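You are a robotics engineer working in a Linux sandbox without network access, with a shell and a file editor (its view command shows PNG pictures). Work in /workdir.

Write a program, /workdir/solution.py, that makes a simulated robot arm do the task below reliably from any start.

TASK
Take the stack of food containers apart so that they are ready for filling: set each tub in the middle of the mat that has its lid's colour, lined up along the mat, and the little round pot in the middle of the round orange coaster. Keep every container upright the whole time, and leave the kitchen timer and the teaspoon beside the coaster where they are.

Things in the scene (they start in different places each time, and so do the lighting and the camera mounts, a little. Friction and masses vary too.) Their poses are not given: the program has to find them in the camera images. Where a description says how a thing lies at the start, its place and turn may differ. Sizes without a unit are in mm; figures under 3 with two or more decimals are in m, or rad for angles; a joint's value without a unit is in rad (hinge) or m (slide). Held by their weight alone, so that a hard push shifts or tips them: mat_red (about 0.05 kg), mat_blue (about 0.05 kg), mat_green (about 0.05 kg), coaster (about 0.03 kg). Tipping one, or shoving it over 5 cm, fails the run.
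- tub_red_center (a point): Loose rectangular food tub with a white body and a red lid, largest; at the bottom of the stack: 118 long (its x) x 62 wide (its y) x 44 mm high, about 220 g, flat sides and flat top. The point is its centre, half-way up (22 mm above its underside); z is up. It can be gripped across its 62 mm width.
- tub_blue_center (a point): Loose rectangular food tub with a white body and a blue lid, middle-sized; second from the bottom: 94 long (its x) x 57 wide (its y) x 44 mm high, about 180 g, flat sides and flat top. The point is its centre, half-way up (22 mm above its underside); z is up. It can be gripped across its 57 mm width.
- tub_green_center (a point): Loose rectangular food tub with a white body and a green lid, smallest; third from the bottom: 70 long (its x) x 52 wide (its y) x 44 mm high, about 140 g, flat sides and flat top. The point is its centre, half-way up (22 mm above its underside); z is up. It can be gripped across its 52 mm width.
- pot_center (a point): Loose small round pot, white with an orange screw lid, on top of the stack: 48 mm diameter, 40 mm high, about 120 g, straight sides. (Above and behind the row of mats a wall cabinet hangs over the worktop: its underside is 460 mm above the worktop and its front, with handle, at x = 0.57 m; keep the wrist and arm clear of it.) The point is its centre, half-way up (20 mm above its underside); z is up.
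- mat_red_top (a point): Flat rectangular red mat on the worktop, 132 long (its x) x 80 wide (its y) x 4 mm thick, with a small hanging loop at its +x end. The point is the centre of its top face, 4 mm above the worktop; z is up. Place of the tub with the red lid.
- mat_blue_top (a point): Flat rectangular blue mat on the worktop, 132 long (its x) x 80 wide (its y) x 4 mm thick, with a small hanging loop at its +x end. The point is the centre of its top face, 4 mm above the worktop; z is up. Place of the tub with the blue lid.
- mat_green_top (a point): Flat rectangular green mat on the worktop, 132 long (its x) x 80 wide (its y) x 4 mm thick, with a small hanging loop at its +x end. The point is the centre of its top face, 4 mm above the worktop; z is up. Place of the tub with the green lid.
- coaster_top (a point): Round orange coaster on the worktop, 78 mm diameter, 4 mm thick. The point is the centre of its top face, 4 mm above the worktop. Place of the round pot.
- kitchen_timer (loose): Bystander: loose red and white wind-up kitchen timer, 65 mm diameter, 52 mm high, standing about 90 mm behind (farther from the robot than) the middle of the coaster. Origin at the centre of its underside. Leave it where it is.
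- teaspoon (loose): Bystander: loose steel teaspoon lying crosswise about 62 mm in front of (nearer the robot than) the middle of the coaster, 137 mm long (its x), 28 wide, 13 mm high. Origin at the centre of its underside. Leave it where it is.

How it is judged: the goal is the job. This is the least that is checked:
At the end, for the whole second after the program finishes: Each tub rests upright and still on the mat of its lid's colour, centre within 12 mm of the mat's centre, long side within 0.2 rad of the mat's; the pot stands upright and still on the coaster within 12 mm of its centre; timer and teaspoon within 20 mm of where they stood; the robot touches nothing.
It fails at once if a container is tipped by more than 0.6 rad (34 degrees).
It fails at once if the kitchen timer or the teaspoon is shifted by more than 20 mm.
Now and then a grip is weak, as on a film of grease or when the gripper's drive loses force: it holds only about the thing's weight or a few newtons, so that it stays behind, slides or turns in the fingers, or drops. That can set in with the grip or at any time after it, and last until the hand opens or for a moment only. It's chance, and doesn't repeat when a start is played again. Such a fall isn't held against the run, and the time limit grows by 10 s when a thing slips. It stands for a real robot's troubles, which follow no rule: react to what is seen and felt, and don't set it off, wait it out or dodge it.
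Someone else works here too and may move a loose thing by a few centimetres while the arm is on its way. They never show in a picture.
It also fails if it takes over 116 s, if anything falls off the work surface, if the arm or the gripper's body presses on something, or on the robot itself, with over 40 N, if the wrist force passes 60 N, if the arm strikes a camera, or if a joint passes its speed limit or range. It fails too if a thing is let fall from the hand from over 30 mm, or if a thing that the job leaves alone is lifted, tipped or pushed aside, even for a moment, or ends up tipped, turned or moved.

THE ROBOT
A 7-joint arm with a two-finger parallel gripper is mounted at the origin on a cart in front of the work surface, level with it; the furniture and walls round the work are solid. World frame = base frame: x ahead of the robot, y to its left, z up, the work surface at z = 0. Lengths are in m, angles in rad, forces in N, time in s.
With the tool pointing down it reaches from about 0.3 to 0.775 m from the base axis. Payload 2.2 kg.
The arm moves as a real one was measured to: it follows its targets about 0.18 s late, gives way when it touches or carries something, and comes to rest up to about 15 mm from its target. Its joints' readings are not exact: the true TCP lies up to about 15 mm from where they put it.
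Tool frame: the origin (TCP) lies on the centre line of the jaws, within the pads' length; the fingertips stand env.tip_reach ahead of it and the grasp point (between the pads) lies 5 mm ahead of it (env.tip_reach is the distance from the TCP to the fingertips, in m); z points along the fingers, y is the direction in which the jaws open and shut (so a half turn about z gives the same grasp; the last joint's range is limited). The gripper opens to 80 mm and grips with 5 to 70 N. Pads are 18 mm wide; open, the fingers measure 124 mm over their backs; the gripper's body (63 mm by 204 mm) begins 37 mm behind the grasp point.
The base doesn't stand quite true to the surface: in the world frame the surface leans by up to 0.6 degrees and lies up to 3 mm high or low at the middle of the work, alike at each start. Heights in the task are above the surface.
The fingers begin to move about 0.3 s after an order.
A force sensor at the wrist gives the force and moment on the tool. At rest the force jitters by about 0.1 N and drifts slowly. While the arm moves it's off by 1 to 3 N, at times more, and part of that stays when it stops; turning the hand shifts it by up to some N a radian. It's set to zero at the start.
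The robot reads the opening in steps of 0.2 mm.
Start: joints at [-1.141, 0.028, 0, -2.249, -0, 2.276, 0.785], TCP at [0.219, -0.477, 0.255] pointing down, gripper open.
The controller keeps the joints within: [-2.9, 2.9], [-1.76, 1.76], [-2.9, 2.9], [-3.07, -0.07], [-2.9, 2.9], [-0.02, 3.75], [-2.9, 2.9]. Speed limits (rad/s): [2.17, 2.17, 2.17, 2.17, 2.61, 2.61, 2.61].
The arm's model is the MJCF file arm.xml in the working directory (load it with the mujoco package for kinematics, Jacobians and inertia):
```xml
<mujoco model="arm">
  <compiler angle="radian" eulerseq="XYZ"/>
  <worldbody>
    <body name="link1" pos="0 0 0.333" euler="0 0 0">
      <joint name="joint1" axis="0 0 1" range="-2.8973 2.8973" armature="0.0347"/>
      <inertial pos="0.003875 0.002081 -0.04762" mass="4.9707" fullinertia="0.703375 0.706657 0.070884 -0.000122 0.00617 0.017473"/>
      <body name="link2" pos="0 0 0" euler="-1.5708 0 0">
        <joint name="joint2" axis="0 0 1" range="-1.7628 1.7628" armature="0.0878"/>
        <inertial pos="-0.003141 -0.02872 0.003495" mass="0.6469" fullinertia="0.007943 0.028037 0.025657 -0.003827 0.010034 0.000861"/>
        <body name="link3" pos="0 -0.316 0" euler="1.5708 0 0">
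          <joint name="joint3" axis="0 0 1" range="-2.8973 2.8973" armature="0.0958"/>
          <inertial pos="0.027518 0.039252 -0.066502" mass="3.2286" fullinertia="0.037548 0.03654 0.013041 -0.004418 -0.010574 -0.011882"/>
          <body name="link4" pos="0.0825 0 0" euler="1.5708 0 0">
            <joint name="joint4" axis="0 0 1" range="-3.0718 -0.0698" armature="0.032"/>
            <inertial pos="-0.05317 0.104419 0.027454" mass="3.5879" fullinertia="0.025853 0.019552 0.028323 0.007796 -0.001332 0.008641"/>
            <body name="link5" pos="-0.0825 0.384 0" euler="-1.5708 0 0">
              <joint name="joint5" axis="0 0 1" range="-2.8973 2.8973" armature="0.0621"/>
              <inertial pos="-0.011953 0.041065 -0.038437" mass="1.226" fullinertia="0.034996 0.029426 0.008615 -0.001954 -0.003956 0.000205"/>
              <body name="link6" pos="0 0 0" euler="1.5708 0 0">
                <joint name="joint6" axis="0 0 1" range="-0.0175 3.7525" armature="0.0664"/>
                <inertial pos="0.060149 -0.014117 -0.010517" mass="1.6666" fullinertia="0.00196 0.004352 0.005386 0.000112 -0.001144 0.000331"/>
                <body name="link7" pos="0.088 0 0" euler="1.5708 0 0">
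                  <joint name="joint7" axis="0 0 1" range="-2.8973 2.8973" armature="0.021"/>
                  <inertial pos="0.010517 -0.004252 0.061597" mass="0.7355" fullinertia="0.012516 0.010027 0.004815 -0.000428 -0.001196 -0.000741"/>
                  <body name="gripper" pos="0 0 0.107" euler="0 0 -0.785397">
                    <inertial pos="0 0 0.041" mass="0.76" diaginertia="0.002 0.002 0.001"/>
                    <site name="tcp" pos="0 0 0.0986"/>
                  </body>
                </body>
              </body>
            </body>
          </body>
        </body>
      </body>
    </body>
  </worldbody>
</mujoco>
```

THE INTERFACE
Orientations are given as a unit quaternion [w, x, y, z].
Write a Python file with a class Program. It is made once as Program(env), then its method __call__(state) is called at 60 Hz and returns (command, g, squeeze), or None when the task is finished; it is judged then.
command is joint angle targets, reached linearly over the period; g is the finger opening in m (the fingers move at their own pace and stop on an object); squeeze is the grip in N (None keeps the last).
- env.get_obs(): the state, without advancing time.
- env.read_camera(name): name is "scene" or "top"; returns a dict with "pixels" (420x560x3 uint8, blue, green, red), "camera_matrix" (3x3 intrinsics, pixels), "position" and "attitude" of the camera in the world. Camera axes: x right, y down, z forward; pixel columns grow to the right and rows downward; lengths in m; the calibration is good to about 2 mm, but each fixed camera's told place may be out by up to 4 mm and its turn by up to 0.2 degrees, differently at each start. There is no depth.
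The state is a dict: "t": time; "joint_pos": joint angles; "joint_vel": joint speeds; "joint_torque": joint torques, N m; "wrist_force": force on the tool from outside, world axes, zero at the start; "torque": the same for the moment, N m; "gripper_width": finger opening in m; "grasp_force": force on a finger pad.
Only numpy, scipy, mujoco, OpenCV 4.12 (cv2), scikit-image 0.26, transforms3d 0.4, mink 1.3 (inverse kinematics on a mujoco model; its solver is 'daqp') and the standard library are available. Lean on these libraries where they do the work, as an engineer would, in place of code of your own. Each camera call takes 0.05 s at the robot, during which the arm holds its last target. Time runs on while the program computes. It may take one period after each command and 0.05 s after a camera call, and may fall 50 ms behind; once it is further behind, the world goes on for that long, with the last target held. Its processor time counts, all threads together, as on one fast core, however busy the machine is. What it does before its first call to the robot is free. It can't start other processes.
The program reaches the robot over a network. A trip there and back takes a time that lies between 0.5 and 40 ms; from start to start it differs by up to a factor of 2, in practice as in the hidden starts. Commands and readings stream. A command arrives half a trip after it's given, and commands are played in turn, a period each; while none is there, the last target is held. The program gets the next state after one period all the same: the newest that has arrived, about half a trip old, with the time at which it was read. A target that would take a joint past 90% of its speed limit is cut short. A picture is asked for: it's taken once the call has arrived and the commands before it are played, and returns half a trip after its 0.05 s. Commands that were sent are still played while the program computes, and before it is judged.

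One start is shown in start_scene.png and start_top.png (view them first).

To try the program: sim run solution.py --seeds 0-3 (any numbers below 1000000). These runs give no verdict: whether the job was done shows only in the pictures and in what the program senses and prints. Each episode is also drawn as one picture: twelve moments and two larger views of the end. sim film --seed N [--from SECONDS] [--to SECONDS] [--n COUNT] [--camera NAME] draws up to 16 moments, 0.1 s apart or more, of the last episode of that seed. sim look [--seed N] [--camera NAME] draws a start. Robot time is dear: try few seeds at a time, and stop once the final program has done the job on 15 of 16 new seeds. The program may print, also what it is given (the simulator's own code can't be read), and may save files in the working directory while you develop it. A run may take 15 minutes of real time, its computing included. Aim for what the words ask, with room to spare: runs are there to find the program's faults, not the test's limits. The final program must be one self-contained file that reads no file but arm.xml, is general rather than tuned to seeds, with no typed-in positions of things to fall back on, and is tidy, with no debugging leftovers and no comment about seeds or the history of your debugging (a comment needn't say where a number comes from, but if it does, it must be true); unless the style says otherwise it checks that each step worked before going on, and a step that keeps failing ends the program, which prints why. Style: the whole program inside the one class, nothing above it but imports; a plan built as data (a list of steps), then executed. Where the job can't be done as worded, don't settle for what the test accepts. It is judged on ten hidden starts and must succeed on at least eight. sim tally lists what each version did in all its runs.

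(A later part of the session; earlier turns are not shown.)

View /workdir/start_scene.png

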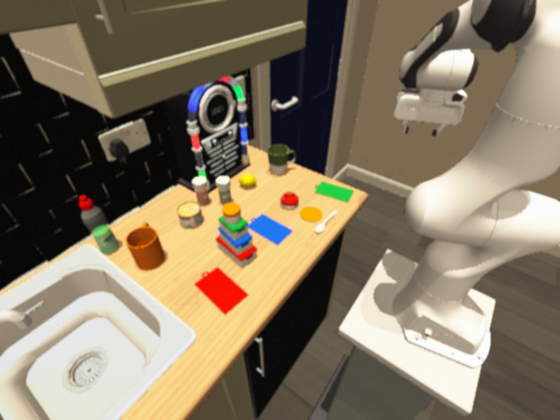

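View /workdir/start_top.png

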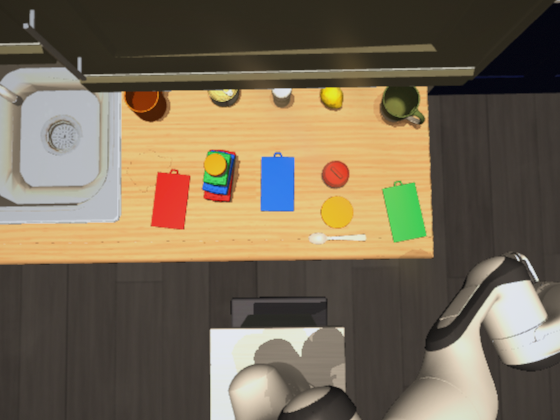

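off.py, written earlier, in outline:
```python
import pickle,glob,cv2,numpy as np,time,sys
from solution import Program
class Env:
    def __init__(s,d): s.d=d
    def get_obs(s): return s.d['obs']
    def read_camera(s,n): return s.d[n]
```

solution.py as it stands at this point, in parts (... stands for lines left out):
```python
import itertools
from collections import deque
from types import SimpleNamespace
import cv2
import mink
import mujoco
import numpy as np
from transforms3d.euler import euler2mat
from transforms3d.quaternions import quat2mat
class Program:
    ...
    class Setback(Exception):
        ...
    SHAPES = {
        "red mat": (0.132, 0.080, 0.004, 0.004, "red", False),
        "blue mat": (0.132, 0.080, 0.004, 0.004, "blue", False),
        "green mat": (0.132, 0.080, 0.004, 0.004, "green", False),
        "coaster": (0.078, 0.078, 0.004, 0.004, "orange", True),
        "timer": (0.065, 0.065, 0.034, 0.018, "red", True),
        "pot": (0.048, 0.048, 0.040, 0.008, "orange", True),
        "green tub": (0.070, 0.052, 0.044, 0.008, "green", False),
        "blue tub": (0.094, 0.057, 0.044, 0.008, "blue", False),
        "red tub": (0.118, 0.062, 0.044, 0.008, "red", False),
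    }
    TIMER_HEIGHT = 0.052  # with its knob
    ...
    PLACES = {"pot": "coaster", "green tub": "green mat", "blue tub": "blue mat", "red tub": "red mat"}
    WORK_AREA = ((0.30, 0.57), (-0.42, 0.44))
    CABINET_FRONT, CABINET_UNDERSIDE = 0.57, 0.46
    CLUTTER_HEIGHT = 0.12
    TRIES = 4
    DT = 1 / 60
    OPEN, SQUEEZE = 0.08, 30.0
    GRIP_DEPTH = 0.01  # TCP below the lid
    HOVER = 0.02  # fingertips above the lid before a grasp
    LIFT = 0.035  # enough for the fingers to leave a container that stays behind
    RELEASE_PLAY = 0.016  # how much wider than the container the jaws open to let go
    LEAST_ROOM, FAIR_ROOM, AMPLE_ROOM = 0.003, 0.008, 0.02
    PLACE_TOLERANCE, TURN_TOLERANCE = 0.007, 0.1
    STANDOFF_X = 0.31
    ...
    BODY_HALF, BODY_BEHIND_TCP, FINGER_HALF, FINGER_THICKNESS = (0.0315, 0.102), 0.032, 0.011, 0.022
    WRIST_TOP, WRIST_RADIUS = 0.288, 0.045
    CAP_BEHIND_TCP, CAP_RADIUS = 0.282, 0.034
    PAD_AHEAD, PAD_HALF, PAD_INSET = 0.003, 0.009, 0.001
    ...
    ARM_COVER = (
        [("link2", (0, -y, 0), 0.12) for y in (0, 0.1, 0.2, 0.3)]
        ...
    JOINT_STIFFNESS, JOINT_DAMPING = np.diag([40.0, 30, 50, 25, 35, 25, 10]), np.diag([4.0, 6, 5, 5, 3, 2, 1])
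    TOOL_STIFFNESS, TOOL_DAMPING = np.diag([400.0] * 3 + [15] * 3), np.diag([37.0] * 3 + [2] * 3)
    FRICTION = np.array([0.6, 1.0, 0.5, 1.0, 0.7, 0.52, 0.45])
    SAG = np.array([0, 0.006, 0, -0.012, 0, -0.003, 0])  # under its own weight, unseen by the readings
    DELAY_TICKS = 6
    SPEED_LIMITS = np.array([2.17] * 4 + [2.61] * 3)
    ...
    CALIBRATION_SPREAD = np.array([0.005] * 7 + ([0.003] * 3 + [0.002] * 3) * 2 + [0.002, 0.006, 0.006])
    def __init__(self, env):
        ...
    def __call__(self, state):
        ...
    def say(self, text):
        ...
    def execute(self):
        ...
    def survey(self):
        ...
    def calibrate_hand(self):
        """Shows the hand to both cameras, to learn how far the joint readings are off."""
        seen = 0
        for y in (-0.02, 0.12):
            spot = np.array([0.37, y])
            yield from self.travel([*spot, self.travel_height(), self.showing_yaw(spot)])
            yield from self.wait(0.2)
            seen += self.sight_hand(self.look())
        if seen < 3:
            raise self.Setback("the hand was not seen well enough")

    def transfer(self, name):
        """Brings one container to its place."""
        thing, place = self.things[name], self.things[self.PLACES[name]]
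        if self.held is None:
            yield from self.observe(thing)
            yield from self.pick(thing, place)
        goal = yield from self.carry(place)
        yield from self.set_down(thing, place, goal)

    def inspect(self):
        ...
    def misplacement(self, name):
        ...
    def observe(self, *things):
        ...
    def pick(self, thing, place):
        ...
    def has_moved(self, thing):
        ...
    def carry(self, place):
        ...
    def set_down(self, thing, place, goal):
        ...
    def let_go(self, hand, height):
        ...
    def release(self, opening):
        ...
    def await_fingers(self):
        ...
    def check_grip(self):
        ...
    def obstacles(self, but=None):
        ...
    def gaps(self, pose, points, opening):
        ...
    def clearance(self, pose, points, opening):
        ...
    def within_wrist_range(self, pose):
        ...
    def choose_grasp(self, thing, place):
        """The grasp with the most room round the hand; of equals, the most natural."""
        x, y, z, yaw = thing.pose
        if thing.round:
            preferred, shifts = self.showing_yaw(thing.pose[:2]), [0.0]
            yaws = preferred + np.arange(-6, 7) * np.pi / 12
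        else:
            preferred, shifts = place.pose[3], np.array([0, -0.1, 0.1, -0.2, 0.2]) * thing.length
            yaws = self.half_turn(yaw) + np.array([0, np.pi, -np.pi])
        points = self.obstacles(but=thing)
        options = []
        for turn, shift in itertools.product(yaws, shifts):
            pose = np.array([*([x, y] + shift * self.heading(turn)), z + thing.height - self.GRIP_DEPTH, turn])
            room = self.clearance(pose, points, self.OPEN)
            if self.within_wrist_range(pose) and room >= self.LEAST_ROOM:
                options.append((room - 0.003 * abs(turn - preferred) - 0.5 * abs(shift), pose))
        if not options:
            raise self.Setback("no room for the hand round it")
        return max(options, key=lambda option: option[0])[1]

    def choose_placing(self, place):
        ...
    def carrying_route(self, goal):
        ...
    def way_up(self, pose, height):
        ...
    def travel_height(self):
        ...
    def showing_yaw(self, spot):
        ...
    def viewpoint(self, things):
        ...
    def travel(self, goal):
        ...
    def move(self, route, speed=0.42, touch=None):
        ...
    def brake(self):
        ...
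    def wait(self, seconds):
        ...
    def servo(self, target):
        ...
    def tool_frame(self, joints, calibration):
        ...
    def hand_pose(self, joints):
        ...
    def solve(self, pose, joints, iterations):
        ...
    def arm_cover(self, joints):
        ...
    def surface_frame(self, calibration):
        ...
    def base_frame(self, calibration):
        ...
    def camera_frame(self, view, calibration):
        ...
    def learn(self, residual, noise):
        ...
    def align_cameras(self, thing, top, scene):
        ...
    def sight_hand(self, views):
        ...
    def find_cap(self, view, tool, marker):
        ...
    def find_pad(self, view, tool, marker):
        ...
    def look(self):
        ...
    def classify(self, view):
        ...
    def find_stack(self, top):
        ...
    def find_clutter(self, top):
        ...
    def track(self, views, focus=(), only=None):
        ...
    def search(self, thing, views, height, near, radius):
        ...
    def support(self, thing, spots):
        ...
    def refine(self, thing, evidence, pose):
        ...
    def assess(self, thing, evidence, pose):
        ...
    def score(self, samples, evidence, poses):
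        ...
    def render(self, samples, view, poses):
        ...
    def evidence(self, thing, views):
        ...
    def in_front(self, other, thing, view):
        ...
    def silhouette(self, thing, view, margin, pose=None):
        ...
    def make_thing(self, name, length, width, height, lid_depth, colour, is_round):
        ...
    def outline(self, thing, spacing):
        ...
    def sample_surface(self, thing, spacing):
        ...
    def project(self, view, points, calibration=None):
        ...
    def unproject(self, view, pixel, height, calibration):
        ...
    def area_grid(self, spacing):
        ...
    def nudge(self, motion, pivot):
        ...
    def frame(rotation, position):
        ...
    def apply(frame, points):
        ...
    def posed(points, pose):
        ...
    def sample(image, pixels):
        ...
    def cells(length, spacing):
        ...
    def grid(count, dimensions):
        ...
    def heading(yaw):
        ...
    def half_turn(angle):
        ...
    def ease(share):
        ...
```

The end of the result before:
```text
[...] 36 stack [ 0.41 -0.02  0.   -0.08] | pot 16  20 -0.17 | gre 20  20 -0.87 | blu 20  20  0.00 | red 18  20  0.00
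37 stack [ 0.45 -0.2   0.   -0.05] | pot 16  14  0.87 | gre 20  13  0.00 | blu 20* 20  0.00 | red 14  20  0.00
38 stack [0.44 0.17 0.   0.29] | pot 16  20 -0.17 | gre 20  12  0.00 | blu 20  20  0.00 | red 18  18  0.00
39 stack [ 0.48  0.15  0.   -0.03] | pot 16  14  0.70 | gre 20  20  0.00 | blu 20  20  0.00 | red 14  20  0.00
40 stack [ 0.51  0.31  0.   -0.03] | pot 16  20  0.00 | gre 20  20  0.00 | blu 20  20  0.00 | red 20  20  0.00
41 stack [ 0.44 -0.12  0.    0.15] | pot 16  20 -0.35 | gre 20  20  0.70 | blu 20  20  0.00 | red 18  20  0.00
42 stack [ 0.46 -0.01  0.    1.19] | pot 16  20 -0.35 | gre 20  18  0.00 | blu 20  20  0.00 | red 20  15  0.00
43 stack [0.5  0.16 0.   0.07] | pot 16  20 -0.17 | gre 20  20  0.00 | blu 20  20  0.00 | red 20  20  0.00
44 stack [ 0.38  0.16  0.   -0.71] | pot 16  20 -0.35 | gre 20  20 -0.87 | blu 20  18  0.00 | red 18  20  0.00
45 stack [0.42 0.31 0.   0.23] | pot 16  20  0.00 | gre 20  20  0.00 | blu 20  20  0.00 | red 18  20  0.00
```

```bash
cd /workdir; python - <<'E'
s=open('solution.py').read()
def rep(a,b):
    global s
    assert s.count(a)==1,(a,s.count(a)); s=s.replace(a,b)
def between(a,b,new):
    global s
    i=s.index(a);j=s.index(b,i); s=s[:i]+new+s[j:]
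between("        seen = 0\n        for y in (-0.02","    def transfer",'''        for y in (-0.04, 0.06, -0.14, 0.16):
            spot = np.array([self.STANDOFF_X + 0.03, y])
            yield from self.travel([*spot, self.travel_height(), self.showing_yaw(spot)])
            yield from self.wait(0.2)
            if self.sight_hand(self.look()) == 2:
                return
        raise self.Setback("the hand was not seen well enough")

''')
rep("options.append((room - 0.003 * abs(turn - preferred) - 0.5 * abs(shift), pose))","options.append((min(room, 0.012) - 0.003 * abs(turn - preferred) - 0.3 * abs(shift), pose))")
open('solution.py','w').write(s)
E
cat > dev_tail.py <<'E'

import pickle,os,copy,time
Base=Program
class Program(Base):
    def __init__(s,env):
        s.rec=[];s.log=[];s.id='%d_%d'%(time.time()%1e6,os.getpid())
        Base.__init__(s,env);print('id',s.id)
    def __call__(s,st):
        r=Base.__call__(s,st)
        if r: s.log.append((st,r[0].copy(),s.reference[-1].copy(),s.reference[0].copy(),r[1],s.held is not None))
        else: pickle.dump((s.rec,s.log),open('data/run%s.pkl'%s.id,'wb'))
        return r
    def look(s):
        V=Base.look(s)
        h=s.held and dict(vars(s.held),thing=s.held.thing.name)
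        s.rec.append(dict(state=s.state,views=[{k:getattr(v,k) for k in('name','matrix','pixels','frame','joints','opening')} for v in V],cal=s.calibration.copy(),wood=s.wood,held=h,poses={n:(copy.copy(t.pose),t.lost) for n,t in s.things.items()}))
        return V
    def track(s,views,focus=(),only=None):
        b={n:t.pose.copy() for n,t in s.things.items()}
        r=Base.track(s,views,focus,only);s.rec[-1].update(after={n:(t.pose.copy(),t.lost) for n,t in s.things.items()},focus=list(focus),only=only)
        return r
    def pick(s,t,p):
        yield from Base.pick(s,t,p)
        s.say('picked %s at %s w=%.1f f=%.1f along=%.1f'%(t.name,t.pose.round(3),s.state['gripper_width']*1e3,s.state['grasp_force'],s.held.along*1e3 if s.held else 0))
    def set_down(s,t,p,g):
        s.g=g;yield from Base.set_down(s,t,p,g)
    def let_go(s,hand,h):
        if h: s.say('  contact-goal %s'%((hand-s.g)*1e3).round(1))
        Base.let_go(s,hand,h)
E
cat > go.sh <<'E'
cat solution.py dev_tail.py > dev.py; sim run dev.py --seeds $1
E
sh go.sh 0-3
```

```text
seed 0: ran (62.92 s, 1.65 s of it while the program computed)
  peaks (forces smoothed over 0.04 s; joint_speed as a share of its limit): {'wrist_N': 8.85, 'joint_speed': 0.63}
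  printed:
    id 215316_1843
    [  8.7 s] picked pot at [0.46  0.303 0.132 0.   ] w=47.4 f=30.0 along=0.4
    [ 13.5 s] pot set down
    [ 13.5 s]   contact-goal [-0.3  0.   3.2 -0.7]
    [ 21.6 s] picked green tub at [ 0.458  0.304  0.088 -0.348] w=51.9 f=30.0 along=-0.2
    [ 24.7 s] green tub set down
    [ 24.7 s]   contact-goal [ 0.1 -0.4  0.5  3.6]
    [ 31.3 s] picked blue tub at [ 0.453  0.303  0.044 -0.385] w=56.7 f=30.0 along=-0.0
    [ 35.1 s] blue tub set down
    [ 35.1 s]   contact-goal [-0.2  0.5  1.6 -1.2]
    [ 42.1 s] picked red tub at [ 0.451  0.303  0.    -0.363] w=61.8 f=30.0 along=-0.0
    [ 46.8 s] red tub set down
    [ 46.8 s]   contact-goal [-0.2  0.3  2.6 -0.7]
    [ 49.1 s] pot off by 4.3 mm, 0.00 rad; green tub off by 6.0 mm, 0.20 rad; blue tub off by 6.0 mm, 0.02 rad; red tub off by 3.0 mm, 0.00 rad
    [ 55.6 s] picked green tub at [ 0.521  0.166  0.004 -0.333] w=51.9 f=29.9 along=-0.2
    [ 57.8 s] green tub set down
    [ 57.8 s]   contact-goal [ 0.3 -0.5 -0.1 -1.9]
    [ 61.3 s] pot off by 4.3 mm, 0.00 rad; green tub off by 4.6 mm, 0.02 rad; blue tub off by 6.0 mm, 0.02 rad; red tub off by 6.6 mm, 0.01 rad
    [ 61.3 s] done: every container is in its place
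seed 1: ran (56.45 s, 1.76 s of it while the program computed)
  peaks (forces smoothed over 0.04 s; joint_speed as a share of its limit): {'wrist_N': 9.47, 'joint_speed': 0.62}
  printed:
    id 215316_1848
    [  9.9 s] picked pot at [ 0.415 -0.306  0.132  0.   ] w=47.4 f=29.9 along=-0.2
    [ 14.7 s] pot set down
    [ 14.7 s]   contact-goal [-0.2 -0.1 -0.8  0.6]
    [ 24.1 s] picked green tub at [ 0.41  -0.306  0.088 -0.348] w=51.9 f=29.9 along=-0.0
    [ 28.4 s] green tub set down
    [ 28.4 s]   contact-goal [-0.   0.1 -1.1  0.3]
    [ 37.1 s] picked blue tub at [ 0.408 -0.304  0.044 -0.381] w=56.7 f=30.0 along=0.5
    [ 40.2 s] blue tub set down
    [ 40.2 s]   contact-goal [ 0.5  0.2 -1.7 -1.9]
    [ 48.0 s] picked red tub at [ 0.409 -0.303  0.    -0.383] w=61.9 f=29.9 along=0.3
    [ 52.2 s] red tub set down
    [ 52.2 s]   contact-goal [-0.   0.4 -1.7  1.5]
    [ 54.9 s] pot off by 5.0 mm, 0.00 rad; green tub off by 3.3 mm, 0.05 rad; blue tub off by 0.6 mm, 0.03 rad; red tub off by 3.4 mm, 0.02 rad
    [ 54.9 s] done: every container is in its place
seed 2: ran (48.02 s, 1.41 s of it while the program computed)
  peaks (forces smoothed over 0.04 s; joint_speed as a share of its limit): {'wrist_N': 8.07, 'joint_speed': 0.63}; upsets: ['mat_red was moved 19 mm at 8.8 s']
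  printed:
    id 215316_1844
    [  8.4 s] picked pot at [0.527 0.012 0.132 0.   ] w=47.4 f=30.0 along=-0.5
    [ 11.8 s] pot set down
    [ 11.8 s]   contact-goal [-0.4 -0.1  1.3 -1.8]
    [ 14.8 s] the red mat has moved
    [ 19.3 s] picked green tub at [ 0.523  0.013  0.088 -0.105] w=51.9 f=29.9 along=-0.3
    [ 22.9 s] green tub set down
    [ 22.9 s]   contact-goal [ 0.4  0.2  1.7 -1.4]
    [ 30.1 s] picked blue tub at [ 0.522  0.014  0.044 -0.028] w=56.9 f=29.9 along=0.3
    [ 32.8 s] blue tub set down
    [ 32.8 s]   contact-goal [-0.1  0.   4.9 -0.2]
    [ 39.5 s] picked red tub at [ 0.525  0.015  0.    -0.122] w=61.8 f=30.0 along=0.1
    [ 42.2 s] red tub set down
    [ 42.2 s]   contact-goal [-0.  -0.2  0.4  0.3]
    [ 46.4 s] pot off by 5.4 mm, 0.00 rad; green tub off by 4.0 mm, 0.02 rad; blue tub off by 1.8 mm, 0.01 rad; red tub off by 2.4 mm, 0.00 rad
    [ 46.4 s] done: every container is in its place
seed 3: ran (61.24 s, 1.62 s of it while the program computed)
  peaks (forces smoothed over 0.04 s; joint_speed as a share of its limit): {'wrist_N': 10.11, 'joint_speed': 0.55}; upsets: ['mat_red was moved 25 mm at 2.0 s']
  printed:
    id 215316_1845
    [  4.3 s] the red mat has moved
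    [  8.6 s] picked pot at [ 0.434 -0.297  0.132  0.   ] w=47.4 f=29.9 along=0.1
    [ 12.8 s] pot set down
    [ 12.8 s]   contact-goal [0.3 0.3 0.  2.1]
    [ 20.6 s] picked green tub at [ 0.434 -0.296  0.088  0.086] w=51.9 f=29.8 along=-0.0
    [ 23.7 s] green tub set down
    [ 23.7 s]   contact-goal [ 0.2  0.6 -0.2 -1.1]
    [ 30.2 s] picked blue tub at [ 0.434 -0.298  0.044  0.03 ] w=56.9 f=29.9 along=0.4
    [ 35.5 s] blue tub set down
    [ 35.5 s]   contact-goal [-0.1  0.2 -0.6  1.2]
    [ 44.0 s] picked red tub at [ 0.435 -0.296  0.     0.012] w=61.9 f=29.9 along=0.1
    [ 48.0 s] red tub set down
    [ 48.0 s]   contact-goal [-0.   0.5 -0.3  0.6]
    [ 50.5 s] pot off by 3.2 mm, 0.00 rad; green tub off by 1.3 mm, 0.18 rad; blue tub off by 3.7 mm, 0.01 rad; red tub off by 1.2 mm, 0.00 rad
    [ 55.3 s] picked green tub at [ 0.441 -0.148  0.004  0.366] w=55.1 f=27.8 along=-0.1
    [ 57.5 s] green tub set down
    [ 57.5 s]   contact-goal [ 0.  -0.3 -0.2  0.4]
    [ 59.7 s] pot off by 3.2 mm, 0.00 rad; green tub off by 1.9 mm, 0.03 rad; blue tub off by 3.7 mm, 0.01 rad; red tub off by 1.2 mm, 0.00 rad
    [ 59.7 s] done: every container is in its place
seed 0 drawn, picture: /workdir/pics/film_16_0.png
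seed 1 drawn, picture: /workdir/pics/film_16_1.png
seed 2 drawn, picture: /workdir/pics/film_16_2.png
seed 3 drawn, picture: /workdir/pics/film_16_3.png
4 run
```

View /workdir/pics/film_16_0.png

```bash
cd /workdir; cat > rep.py <<'E'
from off import *
from types import SimpleNamespace as N
def load(id): return pickle.load(open(glob.glob(f'data/run*{id}.pkl')[0],'rb'))
def restore(r,after=False):
    P=Program(Env(dict(obs=r['state'])));P.calibration=r['cal'];P.wood=r['wood']
    for n,(p,l) in r['after' if after and 'after' in r else 'poses'].items(): P.things[n].pose=p;P.things[n].lost=l
    if r['held']: P.held=N(**dict(r['held'],thing=P.things[r['held']['thing']]))
    V=[N(**v) for v in r['views']];P.top_position,P.scene_position=(v.frame[:3,3] for v in V)
    for v in V:P.classify(v)
    return P,V
def zoom(P,V,t,Z=7,h=34,marks=True):
    o=[]
    for v in V:
        u=P.project(v,t.pose[:3]+[0,0,.02]).astype(int);raw=v.pixels[u[1]-h:u[1]+h,u[0]-h:u[0]+h]
        lab=np.zeros_like(v.pixels)+60
        for c,k in(('white',(255,255,255)),('red',(0,0,255)),('green',(0,255,0)),('blue',(255,0,0)),('orange',(0,150,255))): lab[v.colours[c]]=k
        lab[v.arm]=(150,0,150)
        for im in (raw,lab[u[1]-h:u[1]+h,u[0]-h:u[0]+h])[:1+(v.name=='scene')]:
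            im=cv2.resize(im,None,fx=Z,fy=Z,interpolation=cv2.INTER_NEAREST)
            for k in(1,0):
                p=(P.project(v,P.posed(t.rim*[1,1,k],t.pose))-u+h+.5)*Z-.5
                if marks and(k or v.name=='scene'): cv2.polylines(im,[cv2.convexHull((p*8).astype(np.int32))],True,(0,0,0),1,cv2.LINE_AA,3)
            o.append(im)
    return np.hstack(o)
if __name__=='__main__':
    rec,log=load(sys.argv[1]);rs=[r for r in rec if len(r.get('focus',[]))==4];P,V=restore(rs[0],True)
    cv2.imwrite('pics/T.png',np.vstack([zoom(P,V,P.things[n]) for n in P.PLACES]))
E
python rep.py 1843
```

View /workdir/pics/T.png

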